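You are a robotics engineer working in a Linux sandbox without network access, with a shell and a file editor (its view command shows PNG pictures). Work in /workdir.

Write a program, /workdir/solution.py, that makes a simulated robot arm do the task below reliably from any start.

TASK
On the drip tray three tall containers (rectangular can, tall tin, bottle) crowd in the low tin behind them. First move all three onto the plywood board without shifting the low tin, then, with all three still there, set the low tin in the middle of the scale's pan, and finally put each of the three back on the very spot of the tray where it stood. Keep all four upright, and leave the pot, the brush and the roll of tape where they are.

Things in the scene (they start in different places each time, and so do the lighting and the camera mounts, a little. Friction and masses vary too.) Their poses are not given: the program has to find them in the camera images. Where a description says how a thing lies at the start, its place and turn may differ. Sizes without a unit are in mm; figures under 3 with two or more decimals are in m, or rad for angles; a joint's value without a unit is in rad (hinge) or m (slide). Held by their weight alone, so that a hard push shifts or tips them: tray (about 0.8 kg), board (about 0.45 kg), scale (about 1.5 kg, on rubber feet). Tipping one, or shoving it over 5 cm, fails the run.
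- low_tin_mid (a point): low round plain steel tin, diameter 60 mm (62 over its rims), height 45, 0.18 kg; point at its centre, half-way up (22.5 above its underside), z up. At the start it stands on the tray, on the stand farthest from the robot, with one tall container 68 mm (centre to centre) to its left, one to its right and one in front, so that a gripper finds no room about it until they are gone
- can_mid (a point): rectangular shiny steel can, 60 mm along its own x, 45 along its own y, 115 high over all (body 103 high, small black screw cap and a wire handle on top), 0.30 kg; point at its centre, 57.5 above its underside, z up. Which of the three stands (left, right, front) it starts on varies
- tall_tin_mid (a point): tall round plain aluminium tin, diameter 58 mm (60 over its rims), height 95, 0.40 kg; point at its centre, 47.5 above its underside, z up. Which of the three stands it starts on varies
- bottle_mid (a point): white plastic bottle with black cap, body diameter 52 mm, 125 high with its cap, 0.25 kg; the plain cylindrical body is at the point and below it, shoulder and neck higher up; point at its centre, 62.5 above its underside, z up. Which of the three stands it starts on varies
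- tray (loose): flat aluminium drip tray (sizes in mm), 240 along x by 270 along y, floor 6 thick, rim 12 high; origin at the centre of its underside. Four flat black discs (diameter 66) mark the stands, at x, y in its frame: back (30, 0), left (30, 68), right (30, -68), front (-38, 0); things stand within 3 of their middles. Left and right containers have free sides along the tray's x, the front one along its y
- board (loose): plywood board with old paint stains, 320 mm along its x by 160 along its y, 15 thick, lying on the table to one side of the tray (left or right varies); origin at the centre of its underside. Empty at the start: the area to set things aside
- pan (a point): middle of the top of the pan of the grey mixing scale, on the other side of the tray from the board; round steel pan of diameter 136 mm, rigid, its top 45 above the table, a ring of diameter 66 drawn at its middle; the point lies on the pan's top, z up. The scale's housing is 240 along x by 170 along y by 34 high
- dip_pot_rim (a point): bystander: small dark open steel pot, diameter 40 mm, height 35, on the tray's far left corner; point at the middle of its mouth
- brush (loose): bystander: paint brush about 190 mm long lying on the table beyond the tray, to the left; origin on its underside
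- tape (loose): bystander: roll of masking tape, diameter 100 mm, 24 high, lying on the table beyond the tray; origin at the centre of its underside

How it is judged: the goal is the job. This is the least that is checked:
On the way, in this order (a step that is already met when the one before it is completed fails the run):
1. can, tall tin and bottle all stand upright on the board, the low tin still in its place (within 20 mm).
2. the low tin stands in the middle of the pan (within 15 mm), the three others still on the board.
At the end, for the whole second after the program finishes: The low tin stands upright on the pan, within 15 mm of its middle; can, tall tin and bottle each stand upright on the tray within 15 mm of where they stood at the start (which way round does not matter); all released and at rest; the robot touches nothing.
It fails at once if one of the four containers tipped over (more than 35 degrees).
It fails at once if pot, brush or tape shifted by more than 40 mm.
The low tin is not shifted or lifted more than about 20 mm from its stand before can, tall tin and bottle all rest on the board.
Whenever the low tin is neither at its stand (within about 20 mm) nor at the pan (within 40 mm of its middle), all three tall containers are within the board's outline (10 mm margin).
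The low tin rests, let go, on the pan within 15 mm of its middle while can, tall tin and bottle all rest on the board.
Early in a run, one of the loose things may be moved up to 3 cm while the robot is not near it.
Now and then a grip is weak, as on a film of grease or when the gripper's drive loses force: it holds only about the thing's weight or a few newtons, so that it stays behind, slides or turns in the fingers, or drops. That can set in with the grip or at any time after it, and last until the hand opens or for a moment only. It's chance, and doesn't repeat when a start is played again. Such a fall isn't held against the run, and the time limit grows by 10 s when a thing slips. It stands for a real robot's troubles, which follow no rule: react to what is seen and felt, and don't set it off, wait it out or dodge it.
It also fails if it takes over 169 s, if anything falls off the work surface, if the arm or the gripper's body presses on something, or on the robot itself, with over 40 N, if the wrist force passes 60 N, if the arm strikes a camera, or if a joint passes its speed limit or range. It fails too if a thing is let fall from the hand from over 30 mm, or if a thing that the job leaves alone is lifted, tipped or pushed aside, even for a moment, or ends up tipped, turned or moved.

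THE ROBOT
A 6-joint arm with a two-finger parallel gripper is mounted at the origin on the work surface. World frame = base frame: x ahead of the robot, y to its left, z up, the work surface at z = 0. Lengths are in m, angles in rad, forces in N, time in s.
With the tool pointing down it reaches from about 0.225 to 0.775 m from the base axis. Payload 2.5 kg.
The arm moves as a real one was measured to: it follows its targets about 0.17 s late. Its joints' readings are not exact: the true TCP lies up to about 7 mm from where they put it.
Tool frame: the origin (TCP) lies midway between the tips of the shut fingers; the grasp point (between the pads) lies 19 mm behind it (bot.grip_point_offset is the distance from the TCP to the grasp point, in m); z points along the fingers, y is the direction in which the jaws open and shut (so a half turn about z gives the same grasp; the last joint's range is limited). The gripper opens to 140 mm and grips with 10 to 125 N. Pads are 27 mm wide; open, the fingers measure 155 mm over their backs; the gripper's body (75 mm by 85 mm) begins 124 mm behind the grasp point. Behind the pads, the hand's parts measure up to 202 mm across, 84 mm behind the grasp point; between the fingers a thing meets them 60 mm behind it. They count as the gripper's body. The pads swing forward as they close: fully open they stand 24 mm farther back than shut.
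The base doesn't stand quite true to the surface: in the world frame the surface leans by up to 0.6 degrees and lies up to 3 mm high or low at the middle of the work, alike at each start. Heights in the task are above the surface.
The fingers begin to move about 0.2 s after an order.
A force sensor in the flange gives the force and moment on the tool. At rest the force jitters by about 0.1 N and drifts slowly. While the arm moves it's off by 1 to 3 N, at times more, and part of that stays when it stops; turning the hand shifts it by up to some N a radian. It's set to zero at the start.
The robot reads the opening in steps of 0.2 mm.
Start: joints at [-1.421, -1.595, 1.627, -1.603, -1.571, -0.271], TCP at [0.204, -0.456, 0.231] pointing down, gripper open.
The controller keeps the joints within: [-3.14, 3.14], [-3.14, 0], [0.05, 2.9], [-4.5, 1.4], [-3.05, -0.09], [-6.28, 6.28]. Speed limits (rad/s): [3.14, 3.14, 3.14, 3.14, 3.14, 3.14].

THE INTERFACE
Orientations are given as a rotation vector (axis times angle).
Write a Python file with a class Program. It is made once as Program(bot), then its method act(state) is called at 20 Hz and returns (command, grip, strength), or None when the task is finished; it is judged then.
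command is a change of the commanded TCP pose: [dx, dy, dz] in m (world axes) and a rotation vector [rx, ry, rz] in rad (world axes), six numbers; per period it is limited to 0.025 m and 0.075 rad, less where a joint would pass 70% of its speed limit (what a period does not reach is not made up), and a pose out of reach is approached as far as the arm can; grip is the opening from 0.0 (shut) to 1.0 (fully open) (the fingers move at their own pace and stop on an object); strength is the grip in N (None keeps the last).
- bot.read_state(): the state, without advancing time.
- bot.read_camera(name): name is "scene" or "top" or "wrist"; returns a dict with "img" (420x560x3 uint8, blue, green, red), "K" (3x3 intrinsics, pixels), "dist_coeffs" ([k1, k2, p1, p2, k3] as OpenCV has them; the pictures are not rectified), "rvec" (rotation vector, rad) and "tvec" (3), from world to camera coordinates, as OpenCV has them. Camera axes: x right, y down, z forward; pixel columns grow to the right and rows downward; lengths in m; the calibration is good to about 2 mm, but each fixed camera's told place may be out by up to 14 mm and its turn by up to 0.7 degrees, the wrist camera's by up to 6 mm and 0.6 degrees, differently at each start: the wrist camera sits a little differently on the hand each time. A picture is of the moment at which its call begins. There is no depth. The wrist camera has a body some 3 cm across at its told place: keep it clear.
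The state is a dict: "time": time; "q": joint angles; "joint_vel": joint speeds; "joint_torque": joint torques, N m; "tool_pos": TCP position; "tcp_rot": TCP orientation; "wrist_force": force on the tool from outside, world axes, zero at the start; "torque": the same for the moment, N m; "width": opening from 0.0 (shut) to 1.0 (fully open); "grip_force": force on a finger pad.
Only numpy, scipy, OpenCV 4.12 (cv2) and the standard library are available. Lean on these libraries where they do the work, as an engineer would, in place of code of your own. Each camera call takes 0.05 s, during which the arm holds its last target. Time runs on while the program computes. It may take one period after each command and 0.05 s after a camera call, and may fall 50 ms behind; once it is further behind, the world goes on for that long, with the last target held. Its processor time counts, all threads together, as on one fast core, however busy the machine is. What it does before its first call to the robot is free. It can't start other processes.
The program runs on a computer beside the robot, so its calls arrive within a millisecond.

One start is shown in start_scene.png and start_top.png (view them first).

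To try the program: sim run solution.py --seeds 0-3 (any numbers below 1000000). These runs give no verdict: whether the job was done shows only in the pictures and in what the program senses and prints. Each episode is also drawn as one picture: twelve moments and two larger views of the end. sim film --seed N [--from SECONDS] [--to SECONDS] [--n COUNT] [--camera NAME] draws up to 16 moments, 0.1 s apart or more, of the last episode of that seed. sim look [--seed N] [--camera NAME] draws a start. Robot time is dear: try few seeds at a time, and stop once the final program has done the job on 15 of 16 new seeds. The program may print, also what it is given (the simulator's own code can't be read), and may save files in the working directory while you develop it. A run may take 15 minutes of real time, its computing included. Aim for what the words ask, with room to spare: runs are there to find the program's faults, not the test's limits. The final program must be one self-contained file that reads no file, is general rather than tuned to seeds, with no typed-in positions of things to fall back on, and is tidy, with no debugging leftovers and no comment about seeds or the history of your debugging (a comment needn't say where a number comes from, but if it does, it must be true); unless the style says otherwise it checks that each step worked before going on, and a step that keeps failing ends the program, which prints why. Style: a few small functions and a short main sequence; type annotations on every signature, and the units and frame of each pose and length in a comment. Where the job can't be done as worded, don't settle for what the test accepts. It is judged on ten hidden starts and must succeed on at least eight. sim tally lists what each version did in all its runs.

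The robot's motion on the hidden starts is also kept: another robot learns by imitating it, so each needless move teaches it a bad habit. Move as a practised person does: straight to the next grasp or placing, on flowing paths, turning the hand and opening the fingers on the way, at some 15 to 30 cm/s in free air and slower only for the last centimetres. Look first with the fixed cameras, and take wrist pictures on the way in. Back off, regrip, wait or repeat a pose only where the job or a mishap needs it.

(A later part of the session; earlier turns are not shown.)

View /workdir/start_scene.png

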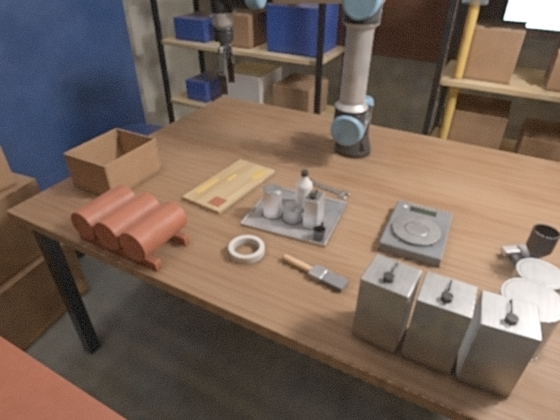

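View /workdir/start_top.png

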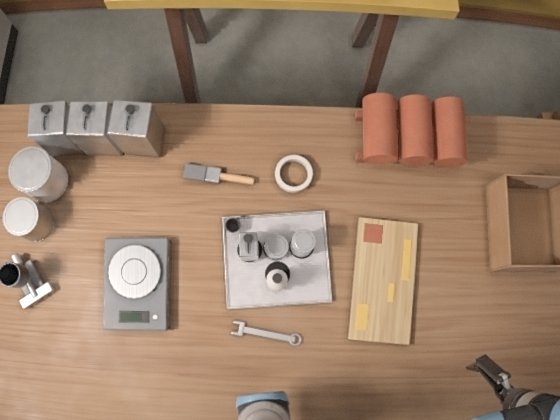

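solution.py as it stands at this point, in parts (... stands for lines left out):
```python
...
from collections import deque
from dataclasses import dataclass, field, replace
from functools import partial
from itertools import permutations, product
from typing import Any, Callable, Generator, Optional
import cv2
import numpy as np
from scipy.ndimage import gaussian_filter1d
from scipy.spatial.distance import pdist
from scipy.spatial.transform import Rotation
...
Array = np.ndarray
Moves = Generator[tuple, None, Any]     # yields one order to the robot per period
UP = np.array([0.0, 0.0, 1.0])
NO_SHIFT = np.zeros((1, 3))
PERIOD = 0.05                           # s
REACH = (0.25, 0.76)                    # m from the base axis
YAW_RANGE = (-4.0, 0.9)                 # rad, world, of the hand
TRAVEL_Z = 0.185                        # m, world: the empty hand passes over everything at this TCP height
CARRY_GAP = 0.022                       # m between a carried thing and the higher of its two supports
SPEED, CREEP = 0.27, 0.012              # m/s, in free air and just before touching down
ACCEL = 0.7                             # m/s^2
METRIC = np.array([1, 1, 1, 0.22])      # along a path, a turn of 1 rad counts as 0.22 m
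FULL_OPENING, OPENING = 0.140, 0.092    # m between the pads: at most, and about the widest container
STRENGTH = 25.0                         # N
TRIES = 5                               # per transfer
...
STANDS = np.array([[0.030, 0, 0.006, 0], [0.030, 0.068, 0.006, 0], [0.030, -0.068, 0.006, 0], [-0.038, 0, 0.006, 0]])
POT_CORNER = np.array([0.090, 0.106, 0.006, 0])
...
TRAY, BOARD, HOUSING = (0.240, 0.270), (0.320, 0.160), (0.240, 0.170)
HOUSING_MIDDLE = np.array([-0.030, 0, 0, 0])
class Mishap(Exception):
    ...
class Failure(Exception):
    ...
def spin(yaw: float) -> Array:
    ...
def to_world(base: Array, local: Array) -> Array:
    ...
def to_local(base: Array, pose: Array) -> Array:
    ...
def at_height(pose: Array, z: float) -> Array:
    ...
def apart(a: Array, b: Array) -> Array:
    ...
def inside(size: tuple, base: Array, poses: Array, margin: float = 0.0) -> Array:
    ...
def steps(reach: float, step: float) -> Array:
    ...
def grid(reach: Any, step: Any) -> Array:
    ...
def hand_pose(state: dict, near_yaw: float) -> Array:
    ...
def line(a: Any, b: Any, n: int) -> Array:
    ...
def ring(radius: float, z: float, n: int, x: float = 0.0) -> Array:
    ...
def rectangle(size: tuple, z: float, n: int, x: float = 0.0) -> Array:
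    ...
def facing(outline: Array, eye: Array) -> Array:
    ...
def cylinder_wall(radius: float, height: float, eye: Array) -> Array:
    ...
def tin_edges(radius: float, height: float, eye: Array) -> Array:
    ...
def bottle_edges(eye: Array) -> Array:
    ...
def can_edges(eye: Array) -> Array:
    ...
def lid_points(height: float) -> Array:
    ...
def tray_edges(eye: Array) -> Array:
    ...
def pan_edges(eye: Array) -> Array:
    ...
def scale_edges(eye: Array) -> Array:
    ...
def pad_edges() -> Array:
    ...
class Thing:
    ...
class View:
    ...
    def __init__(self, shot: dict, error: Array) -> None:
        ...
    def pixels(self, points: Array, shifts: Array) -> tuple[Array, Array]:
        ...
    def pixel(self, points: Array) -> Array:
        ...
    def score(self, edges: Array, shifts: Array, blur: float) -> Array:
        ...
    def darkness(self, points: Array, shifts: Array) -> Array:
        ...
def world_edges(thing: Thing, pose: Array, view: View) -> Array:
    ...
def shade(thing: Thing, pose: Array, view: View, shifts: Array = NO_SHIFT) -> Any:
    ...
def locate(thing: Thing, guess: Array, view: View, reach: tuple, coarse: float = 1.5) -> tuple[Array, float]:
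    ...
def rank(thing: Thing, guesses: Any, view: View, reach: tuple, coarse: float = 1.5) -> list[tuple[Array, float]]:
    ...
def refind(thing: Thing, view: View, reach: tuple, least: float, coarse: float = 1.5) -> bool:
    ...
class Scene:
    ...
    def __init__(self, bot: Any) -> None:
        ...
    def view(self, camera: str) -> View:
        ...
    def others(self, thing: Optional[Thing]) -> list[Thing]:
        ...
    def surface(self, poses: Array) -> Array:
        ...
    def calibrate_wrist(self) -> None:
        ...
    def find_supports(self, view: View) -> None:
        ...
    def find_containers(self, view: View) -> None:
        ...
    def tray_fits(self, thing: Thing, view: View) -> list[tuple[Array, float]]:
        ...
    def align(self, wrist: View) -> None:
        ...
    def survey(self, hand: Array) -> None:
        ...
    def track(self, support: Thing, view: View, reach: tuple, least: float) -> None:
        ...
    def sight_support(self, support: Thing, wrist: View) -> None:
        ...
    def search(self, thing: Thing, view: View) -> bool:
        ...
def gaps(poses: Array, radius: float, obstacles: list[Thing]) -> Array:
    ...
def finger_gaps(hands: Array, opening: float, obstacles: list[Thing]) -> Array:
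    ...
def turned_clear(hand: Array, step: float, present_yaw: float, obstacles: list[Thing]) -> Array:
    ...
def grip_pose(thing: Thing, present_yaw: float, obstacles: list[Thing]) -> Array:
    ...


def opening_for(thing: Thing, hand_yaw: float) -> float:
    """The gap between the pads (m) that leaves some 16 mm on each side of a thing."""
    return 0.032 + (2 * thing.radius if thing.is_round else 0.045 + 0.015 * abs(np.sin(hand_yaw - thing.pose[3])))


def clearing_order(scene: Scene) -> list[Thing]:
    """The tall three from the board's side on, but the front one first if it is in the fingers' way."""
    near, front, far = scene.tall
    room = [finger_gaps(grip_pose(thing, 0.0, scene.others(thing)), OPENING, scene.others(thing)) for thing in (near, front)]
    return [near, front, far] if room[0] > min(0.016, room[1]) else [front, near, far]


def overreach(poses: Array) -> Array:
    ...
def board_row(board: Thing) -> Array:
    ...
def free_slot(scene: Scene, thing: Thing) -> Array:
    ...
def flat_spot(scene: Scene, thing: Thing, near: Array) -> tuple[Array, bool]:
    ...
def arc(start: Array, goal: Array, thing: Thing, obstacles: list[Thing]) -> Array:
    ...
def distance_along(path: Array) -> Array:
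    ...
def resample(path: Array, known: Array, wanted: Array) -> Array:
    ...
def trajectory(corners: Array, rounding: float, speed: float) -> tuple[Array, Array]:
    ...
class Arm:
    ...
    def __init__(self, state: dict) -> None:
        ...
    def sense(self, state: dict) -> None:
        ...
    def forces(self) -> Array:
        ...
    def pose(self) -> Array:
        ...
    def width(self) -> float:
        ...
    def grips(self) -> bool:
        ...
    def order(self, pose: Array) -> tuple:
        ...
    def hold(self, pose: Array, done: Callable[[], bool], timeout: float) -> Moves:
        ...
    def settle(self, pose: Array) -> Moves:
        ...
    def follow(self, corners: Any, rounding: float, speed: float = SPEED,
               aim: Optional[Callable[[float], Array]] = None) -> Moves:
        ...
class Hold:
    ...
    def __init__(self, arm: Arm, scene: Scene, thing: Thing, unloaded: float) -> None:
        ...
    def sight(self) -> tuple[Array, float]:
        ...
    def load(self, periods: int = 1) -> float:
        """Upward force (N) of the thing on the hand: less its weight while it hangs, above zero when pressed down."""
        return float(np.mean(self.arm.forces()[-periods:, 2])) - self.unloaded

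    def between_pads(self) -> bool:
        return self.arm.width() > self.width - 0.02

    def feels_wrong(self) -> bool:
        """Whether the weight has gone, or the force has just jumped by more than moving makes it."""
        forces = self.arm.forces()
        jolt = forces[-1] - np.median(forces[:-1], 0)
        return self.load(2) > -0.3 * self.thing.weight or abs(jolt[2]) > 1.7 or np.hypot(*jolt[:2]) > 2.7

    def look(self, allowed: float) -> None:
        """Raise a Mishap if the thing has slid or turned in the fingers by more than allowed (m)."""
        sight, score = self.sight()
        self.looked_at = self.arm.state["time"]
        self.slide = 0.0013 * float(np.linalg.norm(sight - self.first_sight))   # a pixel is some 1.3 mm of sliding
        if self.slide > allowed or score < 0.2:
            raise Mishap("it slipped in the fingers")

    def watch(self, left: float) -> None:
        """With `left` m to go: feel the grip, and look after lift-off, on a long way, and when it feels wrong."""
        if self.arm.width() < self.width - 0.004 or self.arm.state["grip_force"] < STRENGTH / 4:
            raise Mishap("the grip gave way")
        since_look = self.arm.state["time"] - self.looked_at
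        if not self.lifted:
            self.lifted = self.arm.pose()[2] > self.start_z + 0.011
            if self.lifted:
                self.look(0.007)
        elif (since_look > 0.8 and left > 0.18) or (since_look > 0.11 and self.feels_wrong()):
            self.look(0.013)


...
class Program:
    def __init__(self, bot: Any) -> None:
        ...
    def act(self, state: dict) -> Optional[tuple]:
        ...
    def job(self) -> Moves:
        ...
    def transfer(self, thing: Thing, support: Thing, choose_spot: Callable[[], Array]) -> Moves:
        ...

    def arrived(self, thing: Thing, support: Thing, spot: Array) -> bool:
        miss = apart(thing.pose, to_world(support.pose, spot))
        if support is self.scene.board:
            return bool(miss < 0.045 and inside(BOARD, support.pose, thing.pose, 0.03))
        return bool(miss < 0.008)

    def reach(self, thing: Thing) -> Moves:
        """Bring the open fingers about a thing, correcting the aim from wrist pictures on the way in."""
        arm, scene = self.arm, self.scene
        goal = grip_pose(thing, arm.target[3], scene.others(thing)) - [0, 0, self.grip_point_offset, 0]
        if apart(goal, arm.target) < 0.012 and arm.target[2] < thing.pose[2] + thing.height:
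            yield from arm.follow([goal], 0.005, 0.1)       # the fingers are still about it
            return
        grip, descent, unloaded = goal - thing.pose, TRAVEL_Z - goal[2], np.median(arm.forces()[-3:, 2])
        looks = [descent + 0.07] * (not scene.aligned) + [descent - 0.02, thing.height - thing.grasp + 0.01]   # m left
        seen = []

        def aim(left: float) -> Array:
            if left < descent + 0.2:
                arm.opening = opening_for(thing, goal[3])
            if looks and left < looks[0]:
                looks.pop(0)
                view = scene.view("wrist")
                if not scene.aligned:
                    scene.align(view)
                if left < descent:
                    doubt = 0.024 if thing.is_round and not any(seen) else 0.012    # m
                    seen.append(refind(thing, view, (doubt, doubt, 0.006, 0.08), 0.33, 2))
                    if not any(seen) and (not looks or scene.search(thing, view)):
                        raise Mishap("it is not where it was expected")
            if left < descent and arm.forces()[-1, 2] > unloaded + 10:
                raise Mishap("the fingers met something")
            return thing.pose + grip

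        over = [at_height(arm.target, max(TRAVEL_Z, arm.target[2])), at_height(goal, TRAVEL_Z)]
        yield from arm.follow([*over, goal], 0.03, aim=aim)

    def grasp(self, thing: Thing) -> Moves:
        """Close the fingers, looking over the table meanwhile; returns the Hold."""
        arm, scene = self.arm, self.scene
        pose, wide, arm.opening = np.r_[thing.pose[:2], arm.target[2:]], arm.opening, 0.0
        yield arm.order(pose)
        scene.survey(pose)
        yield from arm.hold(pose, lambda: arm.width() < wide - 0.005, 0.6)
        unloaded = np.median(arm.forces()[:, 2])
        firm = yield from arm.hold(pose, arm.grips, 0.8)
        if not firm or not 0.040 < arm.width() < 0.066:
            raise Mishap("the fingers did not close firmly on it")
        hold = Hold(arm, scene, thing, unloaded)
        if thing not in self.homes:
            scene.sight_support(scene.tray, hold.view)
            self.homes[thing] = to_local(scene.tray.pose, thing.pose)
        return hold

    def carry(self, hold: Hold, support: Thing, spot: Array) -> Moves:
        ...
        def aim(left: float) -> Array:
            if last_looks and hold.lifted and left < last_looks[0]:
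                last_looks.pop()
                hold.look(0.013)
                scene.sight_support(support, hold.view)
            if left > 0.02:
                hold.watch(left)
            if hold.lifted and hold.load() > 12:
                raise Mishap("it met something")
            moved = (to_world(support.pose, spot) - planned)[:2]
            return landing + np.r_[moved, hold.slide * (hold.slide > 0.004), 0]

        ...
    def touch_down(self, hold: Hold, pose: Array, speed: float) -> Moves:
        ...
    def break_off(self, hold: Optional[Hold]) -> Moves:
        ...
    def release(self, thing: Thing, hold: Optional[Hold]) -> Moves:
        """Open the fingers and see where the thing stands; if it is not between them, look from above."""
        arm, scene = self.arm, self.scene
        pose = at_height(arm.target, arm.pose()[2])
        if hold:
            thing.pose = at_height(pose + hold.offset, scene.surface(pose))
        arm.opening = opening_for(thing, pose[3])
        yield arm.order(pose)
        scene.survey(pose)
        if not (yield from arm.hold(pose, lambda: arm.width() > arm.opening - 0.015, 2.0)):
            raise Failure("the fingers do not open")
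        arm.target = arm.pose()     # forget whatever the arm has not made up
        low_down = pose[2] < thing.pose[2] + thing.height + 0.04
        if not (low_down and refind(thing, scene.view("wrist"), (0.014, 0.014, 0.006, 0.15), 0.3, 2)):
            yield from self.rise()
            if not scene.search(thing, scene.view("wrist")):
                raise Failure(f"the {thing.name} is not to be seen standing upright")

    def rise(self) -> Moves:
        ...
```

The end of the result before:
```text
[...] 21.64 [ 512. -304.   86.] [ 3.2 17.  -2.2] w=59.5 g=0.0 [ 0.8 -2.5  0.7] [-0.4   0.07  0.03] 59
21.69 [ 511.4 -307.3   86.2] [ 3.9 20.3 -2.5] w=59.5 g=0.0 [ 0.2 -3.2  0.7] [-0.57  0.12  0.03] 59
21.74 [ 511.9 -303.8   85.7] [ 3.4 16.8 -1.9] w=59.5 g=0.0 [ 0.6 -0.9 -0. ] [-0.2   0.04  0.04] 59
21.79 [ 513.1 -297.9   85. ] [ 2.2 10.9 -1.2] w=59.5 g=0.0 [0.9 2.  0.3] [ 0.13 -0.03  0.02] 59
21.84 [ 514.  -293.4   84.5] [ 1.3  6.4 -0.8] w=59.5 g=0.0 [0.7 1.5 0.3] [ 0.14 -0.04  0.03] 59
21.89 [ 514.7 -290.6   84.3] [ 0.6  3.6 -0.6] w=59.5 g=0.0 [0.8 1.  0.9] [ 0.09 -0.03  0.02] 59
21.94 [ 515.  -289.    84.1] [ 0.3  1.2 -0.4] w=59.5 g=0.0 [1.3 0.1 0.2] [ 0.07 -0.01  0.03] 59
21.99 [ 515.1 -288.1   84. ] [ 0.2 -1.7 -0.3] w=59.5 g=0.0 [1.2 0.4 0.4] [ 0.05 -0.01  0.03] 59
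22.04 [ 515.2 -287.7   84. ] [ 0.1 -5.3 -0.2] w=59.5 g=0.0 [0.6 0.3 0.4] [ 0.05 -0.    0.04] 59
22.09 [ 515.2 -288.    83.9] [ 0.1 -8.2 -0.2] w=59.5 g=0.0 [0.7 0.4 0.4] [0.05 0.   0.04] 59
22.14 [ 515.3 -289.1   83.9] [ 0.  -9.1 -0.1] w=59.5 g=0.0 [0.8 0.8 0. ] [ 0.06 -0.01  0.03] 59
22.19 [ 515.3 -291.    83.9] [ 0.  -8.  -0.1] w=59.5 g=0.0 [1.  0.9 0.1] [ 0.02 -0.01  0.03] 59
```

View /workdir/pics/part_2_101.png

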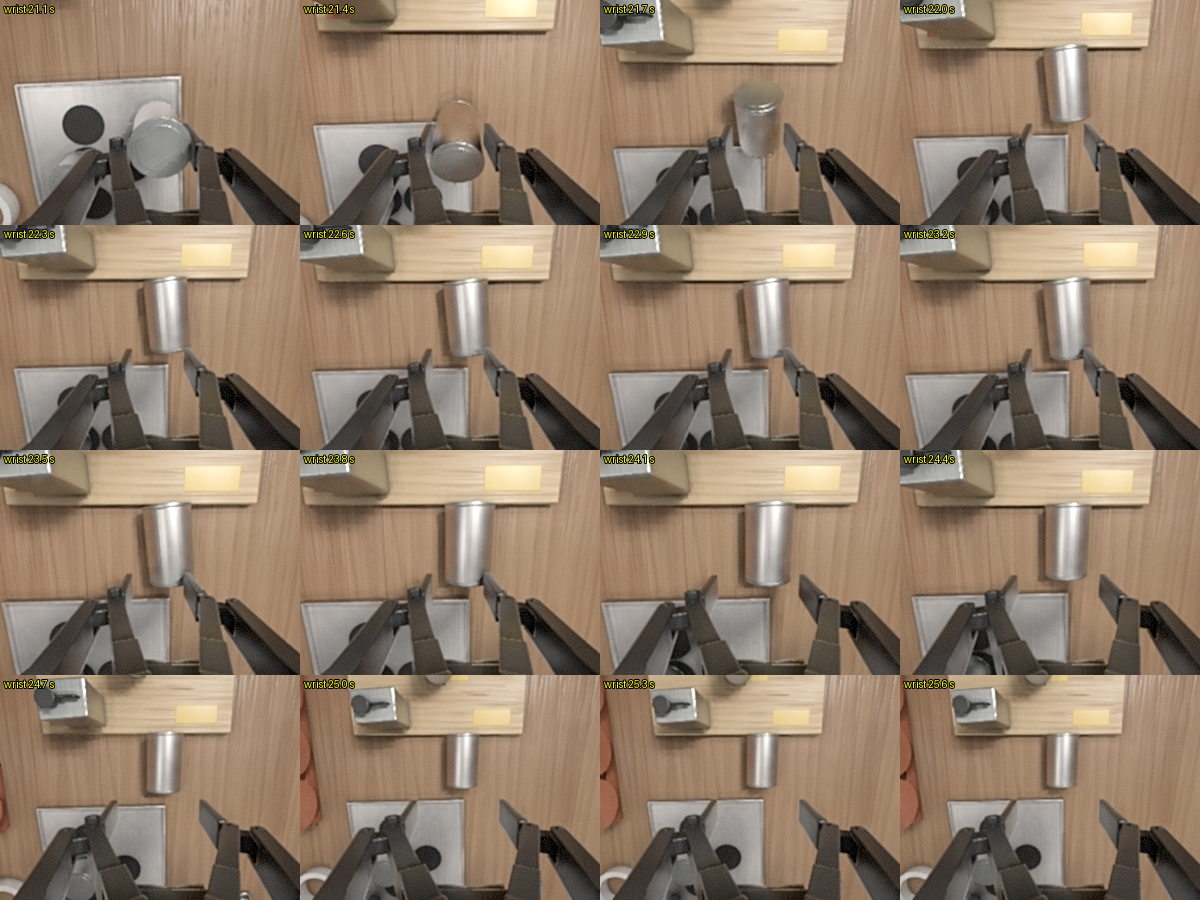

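```bash
cd /workdir; python3 - <<'E'
s=open('solution.py').read()
def rp(a,b):
    global s
    assert s.count(a)==1,(s.count(a),a); s=s.replace(a,b)
rp('''    def feels_wrong(self) -> bool:
        """Whether the weight has gone, or the force has just jumped by more than moving makes it."""
        forces = self.arm.forces()
        jolt = forces[-1] - np.median(forces[:-1], 0)
        return self.load(2) > -0.3 * self.thing.weight or abs(jolt[2]) > 1.7 or np.hypot(*jolt[:2]) > 2.7
''','''    def weightless(self, periods: int) -> bool:
        return self.load(periods) > -0.3 * self.thing.weight

    def jolted(self) -> bool:
        """Whether the force has just jumped by more than moving makes it."""
        forces = self.arm.forces()
        jump = forces[-1] - np.median(forces[:-1], 0)       # N
        return abs(jump[2]) > 1.7 or np.hypot(*jump[:2]) > 2.7
''')
rp('''    def look(self, allowed: float) -> None:
        """Raise a Mishap if the thing has slid or turned in the fingers by more than allowed (m)."""
''','''    def look(self) -> None:
        """Raise a Mishap if the thing has slid or turned. A little is borne once it is aloft and still hangs."""
        allowed = 0.013 if self.lifted and not self.weightless(1) else 0.0065      # m
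''')
rp('''            self.lifted = self.arm.pose()[2] > self.start_z + 0.011
            if self.lifted:
                self.look(0.007)
        elif (since_look > 0.8 and left > 0.18) or (since_look > 0.11 and self.feels_wrong()):
            self.look(0.013)
''','''            if self.arm.pose()[2] > self.start_z + 0.011:
                self.look()
                self.lifted = True
        elif (since_look > 0.8 and left > 0.18) or (since_look > 0.11 and (self.weightless(2) or self.jolted())):
            self.look()
''')
rp("hold.look(0.013)","hold.look()")
a=s.index("    def reach(self"); b=s.index("    def grasp(self")
s=s[:a]+'''    def reach(self, thing: Thing) -> Moves:
        """Bring the open fingers about a thing, correcting the aim from wrist pictures on the way in."""
        arm, scene = self.arm, self.scene
        goal = grip_pose(thing, arm.target[3], scene.others(thing)) - [0, 0, self.grip_point_offset, 0]
        if is_at_hand(thing, arm.target) and apart(goal, arm.target) < 0.012 and abs(goal[3] - arm.target[3]) < 0.3:
            yield from arm.follow([goal], 0.005, 0.1)
            return
        grip, descent = goal - thing.pose, TRAVEL_Z - goal[2]       # hand less thing, world; m
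        looks = [descent + 0.07] * (not scene.aligned) + [descent - 0.02, thing.height - thing.grasp + 0.01]  # m left
        seen = False

        def aim(left: float) -> Array:
            nonlocal seen
            if left < descent + 0.2:
                arm.opening = opening_for(thing, goal[3])
            if looks and left < looks[0]:
                looks.pop(0)
                view = scene.view("wrist")
                if not scene.aligned:
                    scene.align(view)
                if left < descent:
                    doubt = 0.024 if thing.is_round and not seen else 0.012     # m
                    seen |= refind(thing, view, (doubt, doubt, 0.006, 0.08), 0.33, 2)
                    if not seen and (not looks or scene.search(thing, view)):
                        raise Mishap("it is not where it was expected")
            if left < descent and arm.forces()[-1, 2] > 10:
                raise Mishap("the fingers met something")
            return thing.pose + grip

        over = [at_height(arm.target, max(TRAVEL_Z, arm.target[2])), at_height(goal, TRAVEL_Z)]
        yield from arm.follow([*over, goal], 0.03, aim=aim)

'''+s[b:]
rp('''        low_down = pose[2] < thing.pose[2] + thing.height + 0.04
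        if not (low_down and refind(''','''        if not (is_at_hand(thing, pose) and refind(''')
rp('''def clearing_order''','''def is_at_hand(thing: Thing, hand: Array) -> bool:
    """Whether the fingers of a hand at this world pose are about a thing or just above it."""
    return apart(thing.pose, hand) < 0.03 and hand[2] < thing.pose[2] + thing.height + 0.035


def clearing_order''')
open('solution.py','w').write(s)
E
awk 'length>120{print FILENAME": "FNR": "length}' solution.py; sed -n '195,420p' solution.py
```

```bash
cd /workdir; sed -n '420,$p' solution.py
```

```text
solution.py: 290: 121
solution.py: 293: 125
solution.py: 426: 123
solution.py: 442: 125
        """error (m, camera axes): how far things appear from where the told calibration puts them."""
        self.rot, self.tvec = cv2.Rodrigues(np.asarray(shot["rvec"], float))[0], np.ravel(shot["tvec"]) + error
        self.eye = -self.rot.T @ self.tvec      # m, world
        self.k, self.k1 = np.asarray(shot["K"], np.float32), np.float32(shot["dist_coeffs"][0])
        mix = np.array([[1, 1, 1], [-3, 0, 3], [-2, 4, -2]], np.float32) / 3    # brightness, two colour contrasts
        img = cv2.GaussianBlur(cv2.transform(shot["img"].astype(np.float32), mix), (3, 3), 0.6)
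        self.dark = np.clip(1.3 - 1.5 * img[..., 0] / np.percentile(img[::8, ::8, 0], 80), 0, 1)    # 1 where black
        gx, gy = (cv2.Sobel(img, -1, dx, 1 - dx, scale=0.125) for dx in (1, 0))
        xx, yy, xy = (cv2.transform(a * b, np.ones((1, 3))) for a, b in ((gx, gx), (gy, gy), (gx, gy)))
        # The doubled gradient angle: neither the sign of a contrast counts nor, above the noise, its size.
        power = xx + yy + 2.0 ** 2
        self.fields = {0.0: cv2.merge([(xx - yy) / power, 2 * xy / power])}     # by blur (pixels)

    def pixels(self, points: Array, shifts: Array) -> tuple[Array, Array]:
        """Columns and rows, one line per shift, of world points (m) moved by world shifts (m).
        Unlike cv2.projectPoints, this is quick enough for a million points."""
        p, d = np.float32(points @ self.rot.T + self.tvec), np.float32(shifts @ self.rot.T)
        x, y, z = (d[:, i, None] + p[:, i] for i in range(3))
        x, y = x / z, y / z
        gain = 1 + self.k1 * np.minimum(x * x + y * y, 1)
        return self.k[0, 0] * gain * x + self.k[0, 2], self.k[1, 1] * gain * y + self.k[1, 2]

    def pixel(self, points: Array) -> Array:
        """(column, row) of world points (m)."""
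        return np.vstack(self.pixels(np.atleast_2d(points), NO_SHIFT)).T

    def score(self, edges: Array, shifts: Array, blur: float) -> Array:
        """Agreement (-1 to 1) of the picture with world edges moved by each world shift (m)."""
        if blur not in self.fields:
            self.fields[blur] = cv2.GaussianBlur(self.fields[0.0], (0, 0), blur)
        along = self.pixel(edges[:, 0] + 0.001 * edges[:, 1]) - self.pixel(edges[:, 0])
        angle = 2 * np.arctan2(along[:, 0], -along[:, 1])
        seen = cv2.remap(self.fields[blur], *self.pixels(edges[:, 0], shifts), cv2.INTER_LINEAR)
        return seen.reshape(len(shifts), -1) @ np.float32(np.c_[np.cos(angle), np.sin(angle)].ravel()) / len(edges)

    def darkness(self, points: Array, shifts: Array) -> Array:
        """How dark (0 to 1) the picture is at world points (m) moved by each world shift (m)."""
        return cv2.remap(self.dark, *self.pixels(points, shifts), cv2.INTER_LINEAR).mean(1)


def world_edges(thing: Thing, pose: Array, view: View) -> Array:
    """The edges (world frame) that a thing at a world pose shows to a camera."""
    edges = thing.edges((view.eye - pose[:3]) @ spin(pose[3])) @ spin(pose[3]).T
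    edges[:, 0] += pose[:3]
    return edges


def shade(thing: Thing, pose: Array, view: View, shifts: Array = NO_SHIFT) -> Any:
    """What counts against a world pose where the thing would look dark: a black stand has much the same edges."""
    return 0.0 if thing.bright is None else 0.6 * view.darkness(pose[:3] + thing.bright, shifts)


def locate(thing: Thing, guess: Array, view: View, reach: tuple, coarse: float = 1.5) -> tuple[Array, float]:
    """The best world pose within reach (x, y, z, yaw) of a guess, and its score.
    The search starts in steps of `coarse` pixels and ends in fractions of a pixel."""
    depth = np.linalg.norm(guess[:3] + UP * thing.height - view.eye)
    per_pixel = depth / view.k[0, 0] * np.array([1, 1, 3, 1 / thing.radius])
    pose, span = guess, np.array(reach) * [1, 1, 1, not thing.is_round]
    for size in (coarse, coarse / 2, 0.35):
        shifts, turns = grid(span[:3], size * per_pixel[:3]), steps(span[3], size * per_pixel[3])
        shifts = shifts[np.abs(pose[2] + shifts[:, 2] - guess[2]) <= reach[2] + 1e-6]
        scores = np.array([view.score(world_edges(thing, pose + [0, 0, 0, turn], view), shifts, max(0.7 * size, 1.0))
                           for turn in turns])
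        if span[0] > 0.02:
            scores -= shade(thing, pose, view, shifts)
        i, j = np.unravel_index(scores.argmax(), scores.shape)
        pose, span = pose + np.r_[shifts[j], turns[i]], np.minimum(span, size * per_pixel)
    return pose, float(scores.max())


def rank(thing: Thing, guesses: Any, view: View, reach: tuple, coarse: float = 1.5) -> list[tuple[Array, float]]:
    """The best world pose within reach of each guess and its score less its shade, best first."""
    fits = [locate(thing, guess, view, reach, coarse) for guess in guesses]
    fits = [(pose, score - np.sum(shade(thing, pose, view))) for pose, score in fits]
    return sorted(fits, key=lambda fit: -fit[1])


def refind(thing: Thing, view: View, reach: tuple, least: float, coarse: float = 1.5) -> bool:
    """Correct a thing's place and yaw, if the picture shows it within reach with at least this score."""
    pose, score = locate(thing, thing.pose, view, reach, coarse)
    if score >= least:
        thing.pose = at_height(pose, thing.pose[2])
    return score >= least


class Scene:
    """The things, where they are believed to be, and the cameras' errors."""

    def __init__(self, bot: Any) -> None:
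        self.bot = bot
        self.tray = Thing("tray", tray_edges, 0.18, 0.006, is_round=False)
        self.board = Thing("board", lambda eye: rectangle(BOARD, 0.015, 16), 0.18, 0.015, is_round=False)
        self.pan = Thing("pan", pan_edges, 0.068, 0.045)
        self.scale = Thing("scale", scale_edges, 0.18, 0.034, is_round=False)
        self.pot = Thing("pot", lambda eye: ring(0.020, 0.035, 24), 0.020, 0.035)
        self.low = Thing("low tin", partial(tin_edges, 0.031, 0.045), 0.031, 0.045, 0.029, 1.8, bright=lid_points(0.045))
        # Once found, these are in order from the board's side, by the front, to the scale's side.
        self.tall = [Thing("can", can_edges, 0.0375, 0.115, 0.072, 2.9, is_round=False),
                     Thing("tall tin", partial(tin_edges, 0.030, 0.095), 0.030, 0.095, 0.062, 3.9, bright=lid_points(0.095)),
                     Thing("bottle", bottle_edges, 0.026, 0.125, 0.072, 2.5, bright=ring(0.021, 0.09, 12)[:, 0])]
        self.error = {"top": np.zeros(3), "wrist": np.zeros(3)}     # m, camera axes
        self.top_rot = np.eye(3)                                    # from world to the top camera's axes
        self.aligned = False

    def view(self, camera: str) -> View:
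        return View(self.bot.read_camera(camera), self.error[camera])

    def others(self, thing: Optional[Thing]) -> list[Thing]:
        """Everything that stands about, except this thing."""
        return [other for other in (*self.tall, self.low, self.pot) if other is not thing]

    def surface(self, poses: Array) -> Array:
        """World height (m) of the support under world poses."""
        under = [apart(poses, self.pan.pose) < self.pan.radius,
                 inside(HOUSING, to_world(self.pan.pose, HOUSING_MIDDLE), poses),
                 inside(BOARD, self.board.pose, poses), inside(TRAY, self.tray.pose, poses)]
        return np.select(under, [support.height for support in (self.pan, self.scale, self.board, self.tray)], 0.0)

    def calibrate_wrist(self) -> None:
        """Measure how the wrist camera sits on the hand from where it sees the open fingertips."""
        state, view = self.bot.read_state(), self.view("wrist")
        edges = pad_edges() @ Rotation.from_rotvec(state["tcp_rot"]).as_matrix().T
        edges[:, 0] += state["tool_pos"]
        shifts = grid((0.009, 0.009, 0.009), (0.0007, 0.0007, 0.001))
        scores = view.score(edges, shifts, 1.0)
        if scores.max() < 0.35:
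            raise Failure("the wrist camera does not show the fingertips")
        self.error["wrist"] = view.rot @ shifts[scores.argmax()]

    def find_supports(self, view: View) -> None:
        """Search the whole of the table in front of the robot for the tray, the board and the scale."""
        self.top_rot = view.rot
        for support in (self.tray, self.board, self.scale):
            support.pose = np.array([np.mean(REACH), 0, 0, 0])
            if not refind(support, view, (np.ptp(REACH) / 2, 0.55, 0, 0.5), 0.45, 4):
                raise Failure(f"the top camera does not show the {support.name}")
        self.pan.pose = self.scale.pose

    def find_containers(self, view: View) -> None:
        """Find what stands on the tray. Things stray from their stands, so all of its floor is searched."""
        stands = to_world(self.tray.pose, STANDS)
        self.pot.pose = locate(self.pot, to_world(self.tray.pose, POT_CORNER), view, (0.015, 0.015, 0, 0))[0]
        on_stand, astray = (rank(self.low, stands[:1], view, (reach, 0.6 * reach, 0, 0))[0] for reach in (0.008, 0.05))
        self.low.pose = astray[0] if astray[1] > on_stand[1] + 0.05 else on_stand[0]
        fits, best = {thing: self.tray_fits(thing, view) for thing in self.tall}, (-np.inf, None, None)
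        for order in permutations(self.tall):       # on the left, right and front stands
            for trio in product(*(fits[thing] for thing in order)):
                poses = np.array([pose for pose, _ in trio])
                merit = sum(score for _, score in trio) - apart(poses, stands[1:]).sum()
                if merit > best[0] and pdist(poses[:, :2]).min() > 0.045:
                    best = (merit, order, poses)
        if best[0] < 0.6:
            raise Failure("the top camera does not show the three tall containers")
        left, right, front = best[1]
        left.pose, right.pose, front.pose = best[2]
        self.tall = [left, front, right] if to_local(self.tray.pose, self.board.pose)[1] > 0 else [right, front, left]

    def tray_fits(self, thing: Thing, view: View) -> list[tuple[Array, float]]:
        """A tall thing's likeliest world poses on the free floor of the tray, and their scores."""
        patches = to_world(self.tray.pose, grid((0.06, 0.075, 0, 0), (0.06, 0.05, 1, 1)) + [0, 0, self.tray.height, 0])
        return [(pose, score) for pose, score in rank(thing, patches, view, (0.035, 0.025, 0, 0.25))
                if apart(pose, self.low.pose) > 0.045 and inside(TRAY, self.tray.pose, pose, 0.028)][:8]

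    def align(self, wrist: View) -> None:
        """Bring the top camera, and all it has found, into line with where the wrist camera sees the tray."""
        pose, score = locate(self.tray, self.tray.pose, wrist, (0.04, 0.04, 0, 0.02), 4)
        if score > 0.35:
            shift = (pose - self.tray.pose) * [1, 1, 0, 0]
            for thing in (self.tray, self.board, self.pan, *self.others(None)):
                thing.pose = thing.pose + shift
            self.error["top"] -= self.top_rot @ shift[:3]
            self.aligned = True

    def survey(self, hand: Array) -> None:
        """Follow any support that has been moved, except the one that the hand hides from the top camera."""
        view = self.view("top")
        for support in (self.tray, self.board, self.pan):
            if apart(support.pose, hand) > 0.17:
                self.track(support, view, (0.036, 0.036, 0, 0.1), 0.45)

    def track(self, support: Thing, view: View, reach: tuple, least: float) -> None:
        """Move a support if it clearly fits better elsewhere; what stands on it goes along if the picture agrees."""
        unmoved = locate(support, support.pose, view, (0.002, 0.002, 0, 0.005))[1]
        pose, score = locate(support, support.pose, view, reach, 3)
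        if score > max(least, unmoved + 0.15):
            for thing in self.others(None):
                if thing.pose[2] == support.height:
                    places = (thing.pose, to_world(pose, to_local(support.pose, thing.pose)))
                    thing.pose = max(places, key=lambda place: locate(thing, place, view, (0.005, 0.005, 0, 0))[1])
            support.pose = pose

    def sight_support(self, support: Thing, wrist: View) -> None:
        """Place the tray or the pan from a close wrist picture: this takes out the present error of the joints."""
        if support is not self.board:
            refind(support, wrist, (0.012, 0.012, 0, 0.02), 0.2, 2)

    def search(self, thing: Thing, view: View) -> bool:
        """Look widely in a picture from above for a thing standing upright near where it was lost."""
        guesses = [at_height(thing.pose, z) for z in (0.006, 0.040)]       # m: on or beside the tray, on the scale
        for pose, _ in rank(thing, guesses, view, (0.06, 0.06, 0, 0.4), 2):
            if abs(self.surface(pose) - pose[2]) < 0.016 and gaps(pose, thing.radius, self.others(thing)) > -0.02:
                pose = at_height(pose, self.surface(pose))
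                if locate(thing, pose, view, (0.004, 0.004, 0.006, 0.05))[1] > 0.35:
                    thing.pose = pose
                    return True
        return False


# --------------------------------------------------------------------------------------------- planning

def gaps(poses: Array, radius: float, obstacles: list[Thing]) -> Array:
    """Least level gap (m) between the obstacles and a disc of this radius (m) at each world pose."""
    return np.min([apart(poses, other.pose) - other.radius for other in obstacles], 0) - radius


def finger_gaps(hands: Array, opening: float, obstacles: list[Thing]) -> Array:
    """Least level gap (m) between the obstacles and the fingers, at each world pose of the hand."""
    finger = np.stack([-np.sin(hands[..., 3]), np.cos(hands[..., 3])], -1) * (opening / 2 + 0.008)
    return np.minimum(*(gaps(hands[..., :2] + side * finger, 0.016, obstacles) for side in (1, -1)))


def turned_clear(hand: Array, step: float, present_yaw: float, obstacles: list[Thing]) -> Array:
    """The hand's world pose, turned by the multiple of `step` that leaves the fingers room with least turning."""
    hands = hand + np.outer(np.arange(-int(7 / step), int(7 / step) + 1) * step, [0, 0, 0, 1])
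    hands = hands[(hands[:, 3] > YAW_RANGE[0]) & (hands[:, 3] < YAW_RANGE[1])]
    lack = np.maximum(0.022 - finger_gaps(hands, OPENING, [o for o in obstacles if o.grasp]), 0)
```

```text
    lack = np.maximum(0.022 - finger_gaps(hands, OPENING, [o for o in obstacles if o.grasp]), 0)
    return hands[np.argmin(np.abs(hands[:, 3] - present_yaw) + 200 * lack)]


def grip_pose(thing: Thing, present_yaw: float, obstacles: list[Thing]) -> Array:
    """World pose of the hand's grasp point about a thing; the can is taken across one of its two widths."""
    return turned_clear(thing.pose + [0, 0, thing.grasp, 0], 0.05 if thing.is_round else np.pi / 2, present_yaw, obstacles)


def opening_for(thing: Thing, hand_yaw: float) -> float:
    """The gap between the pads (m) that leaves some 16 mm on each side of a thing."""
    return 0.032 + (2 * thing.radius if thing.is_round else 0.045 + 0.015 * abs(np.sin(hand_yaw - thing.pose[3])))


def is_at_hand(thing: Thing, hand: Array) -> bool:
    """Whether the fingers of a hand at this world pose are about a thing or just above it."""
    return apart(thing.pose, hand) < 0.03 and hand[2] < thing.pose[2] + thing.height + 0.035


def clearing_order(scene: Scene) -> list[Thing]:
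    """The tall three from the board's side on, but the front one first if it is in the fingers' way."""
    near, front, far = scene.tall
    room = [finger_gaps(grip_pose(thing, 0.0, scene.others(thing)), OPENING, scene.others(thing)) for thing in (near, front)]
    return [near, front, far] if room[0] > min(0.016, room[1]) else [front, near, far]


def overreach(poses: Array) -> Array:
    """How far (m) world poses lie out of reach."""
    return np.maximum(np.hypot(poses[..., 0], poses[..., 1]) - REACH[1], 0)


def board_row(board: Thing) -> Array:
    """Three poses in the board's frame, farthest first: a row, shifted or staggered only to stay in reach."""
    x, y, stagger = grid((0.03, 0.03, 0.035), (0.005, 0.005, 0.005)).T[..., None]
    rows = np.zeros((len(x), 3, 4)) + [0, 0, board.height, 0]
    rows[..., 0], rows[..., 1] = x + np.sqrt(0.094 ** 2 - 4 * stagger ** 2) * [1, 0, -1], y + stagger * [1, -1, 1]
    outer = np.abs(rows[..., :2]).max(1)
    cost = np.abs(x[:, 0]) + outer[:, 1] + np.any(outer > (0.12, 0.036), 1)
    return rows[np.argmin(cost + 10 * overreach(to_world(board.pose, rows)).sum(1))]


def free_slot(scene: Scene, thing: Thing) -> Array:
    """The free pose, in the board's frame, that is nearest to the thing's place in the row."""
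    slots = grid((0.12, 0.035, 0, 0), (0.005, 0.005, 1, 1)) + [0, 0, scene.board.height, 0]
    poses, wanted = to_world(scene.board.pose, slots), board_row(scene.board)[scene.tall.index(thing)]
    crowded = np.maximum(0.022 - gaps(poses, thing.radius, scene.others(thing)), 0)
    return slots[np.argmin(apart(slots, wanted) + 10 * (crowded + overreach(poses)))]


def flat_spot(scene: Scene, thing: Thing, near: Array) -> tuple[Array, bool]:
    """The world pose nearest to `near`, by choice on the low side of an edge, where a thing can stand level
    and free; and whether it is a step up."""
    poses = near + grid((0.1, 0.1, 0, 0), (0.004, 0.004, 1, 1))
    rim = np.c_[ring(thing.radius + 0.007, 0, 12)[:, 0], np.zeros(12)]
    under = scene.surface(poses[:, None] + rim)
    usable = (np.ptp(under, axis=1) == 0) & (gaps(poses, thing.radius, scene.others(thing)) > 0.003)
    step_up = under[:, 0] > scene.surface(near + rim).min()
    best = np.argmin(apart(poses, near) + 0.04 * step_up + ~usable)
    return at_height(poses[best], under[best, 0]), bool(step_up[best])


def arc(start: Array, goal: Array, thing: Thing, obstacles: list[Thing]) -> Array:
    """World poses of the hand along the shortest Bezier curve that takes a held thing clear of the obstacles."""
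    t, span = np.linspace(0, 1, 31)[:, None], goal - start
    arms = np.array([np.r_[share * (spin(turn) @ span[:3]), span[3] / 3]
                     for share in (0.3, 0.55) for turn in np.radians(steps(100, 25))])
    paths = ((1 - t) ** 3 * start + 3 * (1 - t) ** 2 * t * (start + arms)[:, None, None]
             + 3 * (1 - t) * t ** 2 * (goal - arms)[None, :, None] + t ** 3 * goal).reshape(-1, len(t), 4)
    tall = [other for other in obstacles if other.height > 0.06]
    room = np.minimum(gaps(paths, thing.radius, obstacles), finger_gaps(paths, 0.06, tall))
    squeeze = np.maximum(0.025 - room[:, 1:], 0) / 0.008
    return paths[np.argmin(np.sum(apart(paths[:, 1:], paths[:, :-1]) * (1 + squeeze ** 2), 1))]


def distance_along(path: Array) -> Array:
    return np.r_[0, np.cumsum(np.linalg.norm(np.diff(path, axis=0) * METRIC, axis=1) + 1e-9)]


def resample(path: Array, known: Array, wanted: Array) -> Array:
    return np.stack([np.interp(wanted, known, column) for column in path.T], 1)


def trajectory(corners: Array, rounding: float, speed: float) -> tuple[Array, Array]:
    """World poses, one per period, through corners rounded over some `rounding` m; and the way left (m) at each."""
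    s, spacing = distance_along(corners), 0.001
    path = resample(corners, s, np.linspace(0, s[-1], int(s[-1] / spacing) + 3))
    pad = int(4 * rounding / spacing) + 1
    padded = np.pad(path, ((pad, pad), (0, 0)), "reflect", reflect_type="odd")      # keeps the ends in place
    path = gaussian_filter1d(padded, rounding / spacing, axis=0)[pad:-pad]
    s = distance_along(path)
    bend = np.linalg.norm(np.gradient(np.gradient(path[:, :3], s, axis=0), s, axis=0), axis=1)
    limit = np.minimum(speed ** 2, ACCEL / (bend + 1e-6))       # (m/s)^2
    limit[[0, -1]] = 0
    v = np.sqrt(np.min(limit + 2 * ACCEL * np.abs(s[:, None] - s), 1))
    t = np.r_[0, np.cumsum(2 * np.diff(s) / (v[1:] + v[:-1]))]
    ticks = np.linspace(0, t[-1], int(t[-1] / PERIOD) + 2)[1:]
    return resample(path, t, ticks), s[-1] - np.interp(ticks, t, s)


# -------------------------------------------------------------------------------------- arm and gripper

class Arm:
    """Turns world poses of the hand into orders."""

    def __init__(self, state: dict) -> None:
        self.state = state
        self.target = hand_pose(state, np.mean(YAW_RANGE))      # world pose last ordered
        self.opening = FULL_OPENING                             # m, last ordered
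        self.states = deque([state], maxlen=6)                  # the last few, newest last

    def sense(self, state: dict) -> None:
        self.state = state
        self.states.append(state)

    def forces(self) -> Array:
        """The last few forces on the tool (N, world axes), newest last."""
        return np.array([state["wrist_force"] for state in self.states])

    def pose(self) -> Array:
        return hand_pose(self.state, self.target[3])

    def width(self) -> float:
        """The gap between the pads (m)."""
        return self.state["width"] * FULL_OPENING

    def grips(self) -> bool:
        """Whether the fingers have come to rest and press firmly."""
        moved = abs(self.state["width"] - self.states[-2]["width"]) * FULL_OPENING
        return moved < 0.001 and self.state["grip_force"] > 0.8 * STRENGTH

    def order(self, pose: Array) -> tuple:
        """The order that moves the target towards a world pose, by no more than the arm takes in a period."""
        step = pose - self.target
        step /= max(1.0, np.linalg.norm(step * METRIC) / 0.016)
        self.target = self.target + step
        return np.r_[step[:3], 0, 0, step[3]], self.opening / FULL_OPENING, STRENGTH

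    def hold(self, pose: Array, done: Callable[[], bool], timeout: float) -> Moves:
        """Keep to a world pose until done; returns whether that came in time."""
        end = self.state["time"] + timeout
        while not done() and self.state["time"] < end:
            yield self.order(pose)
        return done()

    def settle(self, pose: Array) -> Moves:
        yield from self.hold(pose, lambda: np.abs(np.r_[self.pose() - pose, self.target - pose]).max() < 0.002, 1.0)

    def follow(self, corners: Any, rounding: float, speed: float = SPEED,
               aim: Optional[Callable[[float], Array]] = None) -> Moves:
        """Flow through world poses. aim(way left in m) is asked each period for the latest idea of the last one."""
        corners, shift = np.array([self.target, *corners]), np.zeros(4)
        for pose, left in zip(*trajectory(corners, rounding, speed)):
            if aim:
                shift += 0.3 * (aim(left) - corners[-1] - shift)
            yield self.order(pose + shift)


class Hold:
    """Watches a thing in the fingers, by the pads, by its weight and by where the wrist camera sees its top."""

    def __init__(self, arm: Arm, scene: Scene, thing: Thing, unloaded: float) -> None:
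        """unloaded (N): the upward force that the empty hand read."""
        self.arm, self.scene, self.thing, self.unloaded = arm, scene, thing, unloaded
        self.top = replace(thing, edges=lambda eye: thing.edges(UP))
        self.offset = (thing.pose - arm.target) * [0, 0, 1, 1]      # the thing's world pose less the hand's
        self.width, self.start_z = arm.width(), arm.target[2]       # m
        self.slide = 0.0                                            # m that it has moved in the fingers
        self.lifted, self.looked_at = False, arm.state["time"]
        self.first_sight, _ = self.sight()

    def sight(self) -> tuple[Array, float]:
        """The pixel at which the middle of the thing's top shows, and the score of that match."""
        hand, self.view = hand_pose(self.scene.bot.read_state(), self.arm.target[3]), self.scene.view("wrist")
        pose, score = locate(self.top, hand + self.offset, self.view, (0.011, 0.011, 0.012, 0), 2)
        return self.view.pixel(pose[:3] + UP * self.thing.height), score

    def load(self, periods: int = 1) -> float:
        """Upward force (N) of the thing on the hand: less its weight while it hangs, above zero when pressed down."""
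        return float(np.mean(self.arm.forces()[-periods:, 2])) - self.unloaded

    def between_pads(self) -> bool:
        return self.arm.width() > self.width - 0.02

    def weightless(self, periods: int) -> bool:
        return self.load(periods) > -0.3 * self.thing.weight

    def jolted(self) -> bool:
        """Whether the force has just jumped by more than moving makes it."""
        forces = self.arm.forces()
        jump = forces[-1] - np.median(forces[:-1], 0)       # N
        return abs(jump[2]) > 1.7 or np.hypot(*jump[:2]) > 2.7

    def look(self) -> None:
        """Raise a Mishap if the thing has slid or turned. A little is borne once it is aloft and still hangs."""
        allowed = 0.013 if self.lifted and not self.weightless(1) else 0.0065      # m
        sight, score = self.sight()
        self.looked_at = self.arm.state["time"]
        self.slide = 0.0013 * float(np.linalg.norm(sight - self.first_sight))   # a pixel is some 1.3 mm of sliding
        if self.slide > allowed or score < 0.2:
            raise Mishap("it slipped in the fingers")

    def watch(self, left: float) -> None:
        """With `left` m to go: feel the grip, and look after lift-off, on a long way, and when it feels wrong."""
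        if self.arm.width() < self.width - 0.004 or self.arm.state["grip_force"] < STRENGTH / 4:
            raise Mishap("the grip gave way")
        since_look = self.arm.state["time"] - self.looked_at
        if not self.lifted:
            if self.arm.pose()[2] > self.start_z + 0.011:
                self.look()
                self.lifted = True
        elif (since_look > 0.8 and left > 0.18) or (since_look > 0.11 and (self.weightless(2) or self.jolted())):
            self.look()


# ---------------------------------------------------------------------------------------------- the job

class Program:
    def __init__(self, bot: Any) -> None:
        self.grip_point_offset = bot.grip_point_offset      # m from the TCP back to the grasp point
        self.scene, self.arm = Scene(bot), Arm(bot.read_state())
        self.homes: dict[Thing, Array] = {}                 # where each thing stood, in the tray's frame
        self.moves = self.job()

    def act(self, state: dict) -> Optional[tuple]:
        self.arm.sense(state)
        try:
            return next(self.moves, None)
        except Failure as why:
            print(f"Stopped: {why}.")
            return None

    def job(self) -> Moves:
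        scene = self.scene
        scene.calibrate_wrist()
        top = scene.view("top")
        scene.find_supports(top)
        scene.find_containers(top)
        order = clearing_order(scene)
        for thing in order:
            yield from self.transfer(thing, scene.board, lambda: free_slot(scene, thing))
        yield from self.transfer(scene.low, scene.pan, lambda: np.array([0, 0, scene.pan.height, 0]))
        for thing in reversed(order):
            yield from self.transfer(thing, scene.tray, lambda: self.homes[thing])
        yield from self.rise()
        print("Done.")

    def transfer(self, thing: Thing, support: Thing, choose_spot: Callable[[], Array]) -> Moves:
        """Put a thing at a pose in a support's frame, and try again until it is seen standing there."""
        for _ in range(TRIES):
            hold = None
            try:
                yield from self.reach(thing)
                hold = yield from self.grasp(thing)
                spot = choose_spot()
                yield from self.carry(hold, support, spot)
            except Mishap as why:
                print(f"{self.arm.state['time']:.1f} s, {thing.name}: {why}.")
                yield from self.break_off(hold)
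            yield from self.release(thing, hold)
            if hold and self.arrived(thing, support, spot):
                return
        raise Failure(f"the {thing.name} was not on the {support.name} after {TRIES} tries")

    def arrived(self, thing: Thing, support: Thing, spot: Array) -> bool:
        miss = apart(thing.pose, to_world(support.pose, spot))
        if support is self.scene.board:
            return bool(miss < 0.045 and inside(BOARD, support.pose, thing.pose, 0.03))
        return bool(miss < 0.008)

    def reach(self, thing: Thing) -> Moves:
        """Bring the open fingers about a thing, correcting the aim from wrist pictures on the way in."""
        arm, scene = self.arm, self.scene
        goal = grip_pose(thing, arm.target[3], scene.others(thing)) - [0, 0, self.grip_point_offset, 0]
        if is_at_hand(thing, arm.target) and apart(goal, arm.target) < 0.012 and abs(goal[3] - arm.target[3]) < 0.3:
            yield from arm.follow([goal], 0.005, 0.1)
            return
        grip, descent = goal - thing.pose, TRAVEL_Z - goal[2]       # hand less thing, world; m
        looks = [descent + 0.07] * (not scene.aligned) + [descent - 0.02, thing.height - thing.grasp + 0.01]  # m left
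        seen = False

        def aim(left: float) -> Array:
            nonlocal seen
            if left < descent + 0.2:
                arm.opening = opening_for(thing, goal[3])
            if looks and left < looks[0]:
                looks.pop(0)
                view = scene.view("wrist")
                if not scene.aligned:
                    scene.align(view)
                if left < descent:
                    doubt = 0.024 if thing.is_round and not seen else 0.012     # m
                    seen |= refind(thing, view, (doubt, doubt, 0.006, 0.08), 0.33, 2)
                    if not seen and (not looks or scene.search(thing, view)):
                        raise Mishap("it is not where it was expected")
            if left < descent and arm.forces()[-1, 2] > 10:
                raise Mishap("the fingers met something")
            return thing.pose + grip

        over = [at_height(arm.target, max(TRAVEL_Z, arm.target[2])), at_height(goal, TRAVEL_Z)]
        yield from arm.follow([*over, goal], 0.03, aim=aim)

    def grasp(self, thing: Thing) -> Moves:
        """Close the fingers, looking over the table meanwhile; returns the Hold."""
        arm, scene = self.arm, self.scene
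        pose, wide, arm.opening = np.r_[thing.pose[:2], arm.target[2:]], arm.opening, 0.0
        yield arm.order(pose)
        scene.survey(pose)
        yield from arm.hold(pose, lambda: arm.width() < wide - 0.005, 0.6)
        unloaded = np.median(arm.forces()[:, 2])
        firm = yield from arm.hold(pose, arm.grips, 0.8)
        if not firm or not 0.040 < arm.width() < 0.066:
            raise Mishap("the fingers did not close firmly on it")
        hold = Hold(arm, scene, thing, unloaded)
        if thing not in self.homes:
            scene.sight_support(scene.tray, hold.view)
            self.homes[thing] = to_local(scene.tray.pose, thing.pose)
        return hold

    def carry(self, hold: Hold, support: Thing, spot: Array) -> Moves:
        """Take the held thing low, and around the others, to a pose in a support's frame and touch it down."""
        arm, scene, thing = self.arm, self.scene, hold.thing
        planned, obstacles = to_world(support.pose, spot), scene.others(thing)
        keep_yaw = support is scene.tray and not thing.is_round
        goal = turned_clear(planned - hold.offset, np.pi if keep_yaw else 0.05, arm.target[3], obstacles)
        z = max(goal[2], arm.target[2]) + CARRY_GAP
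        landing = goal + [0, 0, 0.004, 0]
        last_looks = [0.08]     # m left

        def aim(left: float) -> Array:
            if last_looks and hold.lifted and left < last_looks[0]:
                last_looks.pop()
                hold.look()
                scene.sight_support(support, hold.view)
            if left > 0.02:
                hold.watch(left)
            if hold.lifted and hold.load() > 12:
                raise Mishap("it met something")
            moved = (to_world(support.pose, spot) - planned)[:2]
            return landing + np.r_[moved, hold.slide * (hold.slide > 0.004), 0]

        across = arc(at_height(arm.target, z), at_height(goal, z), thing, obstacles)
        yield from arm.follow([*across, landing], 0.012, 0.25, aim)
        if support is not scene.board:
            scene.sight_support(support, scene.view("wrist"))
        yield from self.touch_down(hold, np.r_[to_world(support.pose, spot)[:2], goal[2:]], CREEP)

    def touch_down(self, hold: Hold, pose: Array, speed: float) -> Moves:
        """Lower the hand at a speed (m/s) until the support pushes back, which is expected at this world pose."""
        arm = self.arm
        while hold.between_pads() and hold.load() < 1.5 and arm.target[2] > pose[2] - 0.009:
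            yield arm.order(at_height(pose, arm.target[2] - speed * PERIOD))

    def break_off(self, hold: Optional[Hold]) -> Moves:
        """Stop, and stand whatever is still between the pads on the nearest level spot. See if the tray was knocked."""
        arm, scene = self.arm, self.scene
        yield from arm.settle(arm.pose())
        if hold and hold.between_pads():
            spot, step_up = flat_spot(scene, hold.thing, arm.target + hold.offset)
            pose = spot - hold.offset
            z = max(pose[2], arm.target[2]) + 0.018 * step_up       # it may hang as low as the table
            yield from arm.follow([at_height(arm.target, z), at_height(pose, z)], 0.003, 0.08)
            yield from self.touch_down(hold, pose, 2 * CREEP)
        if hold:
            scene.track(scene.tray, scene.view("wrist"), (0.045, 0.045, 0, 0.2), 0.33)

    def release(self, thing: Thing, hold: Optional[Hold]) -> Moves:
        """Open the fingers and see where the thing stands; if it is not between them, look from above."""
        arm, scene = self.arm, self.scene
        pose = at_height(arm.target, arm.pose()[2])
        if hold:
            thing.pose = at_height(pose + hold.offset, scene.surface(pose))
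        arm.opening = opening_for(thing, pose[3])
        yield arm.order(pose)
        scene.survey(pose)
        if not (yield from arm.hold(pose, lambda: arm.width() > arm.opening - 0.015, 2.0)):
            raise Failure("the fingers do not open")
        arm.target = arm.pose()     # forget whatever the arm has not made up
        if not (is_at_hand(thing, pose) and refind(thing, scene.view("wrist"), (0.014, 0.014, 0.006, 0.15), 0.3, 2)):
            yield from self.rise()
            if not scene.search(thing, scene.view("wrist")):
                raise Failure(f"the {thing.name} is not to be seen standing upright")

    def rise(self) -> Moves:
        pose = at_height(self.arm.target, TRAVEL_Z)
        yield from self.arm.follow([pose], 0.005)
        yield from self.arm.settle(pose)
```

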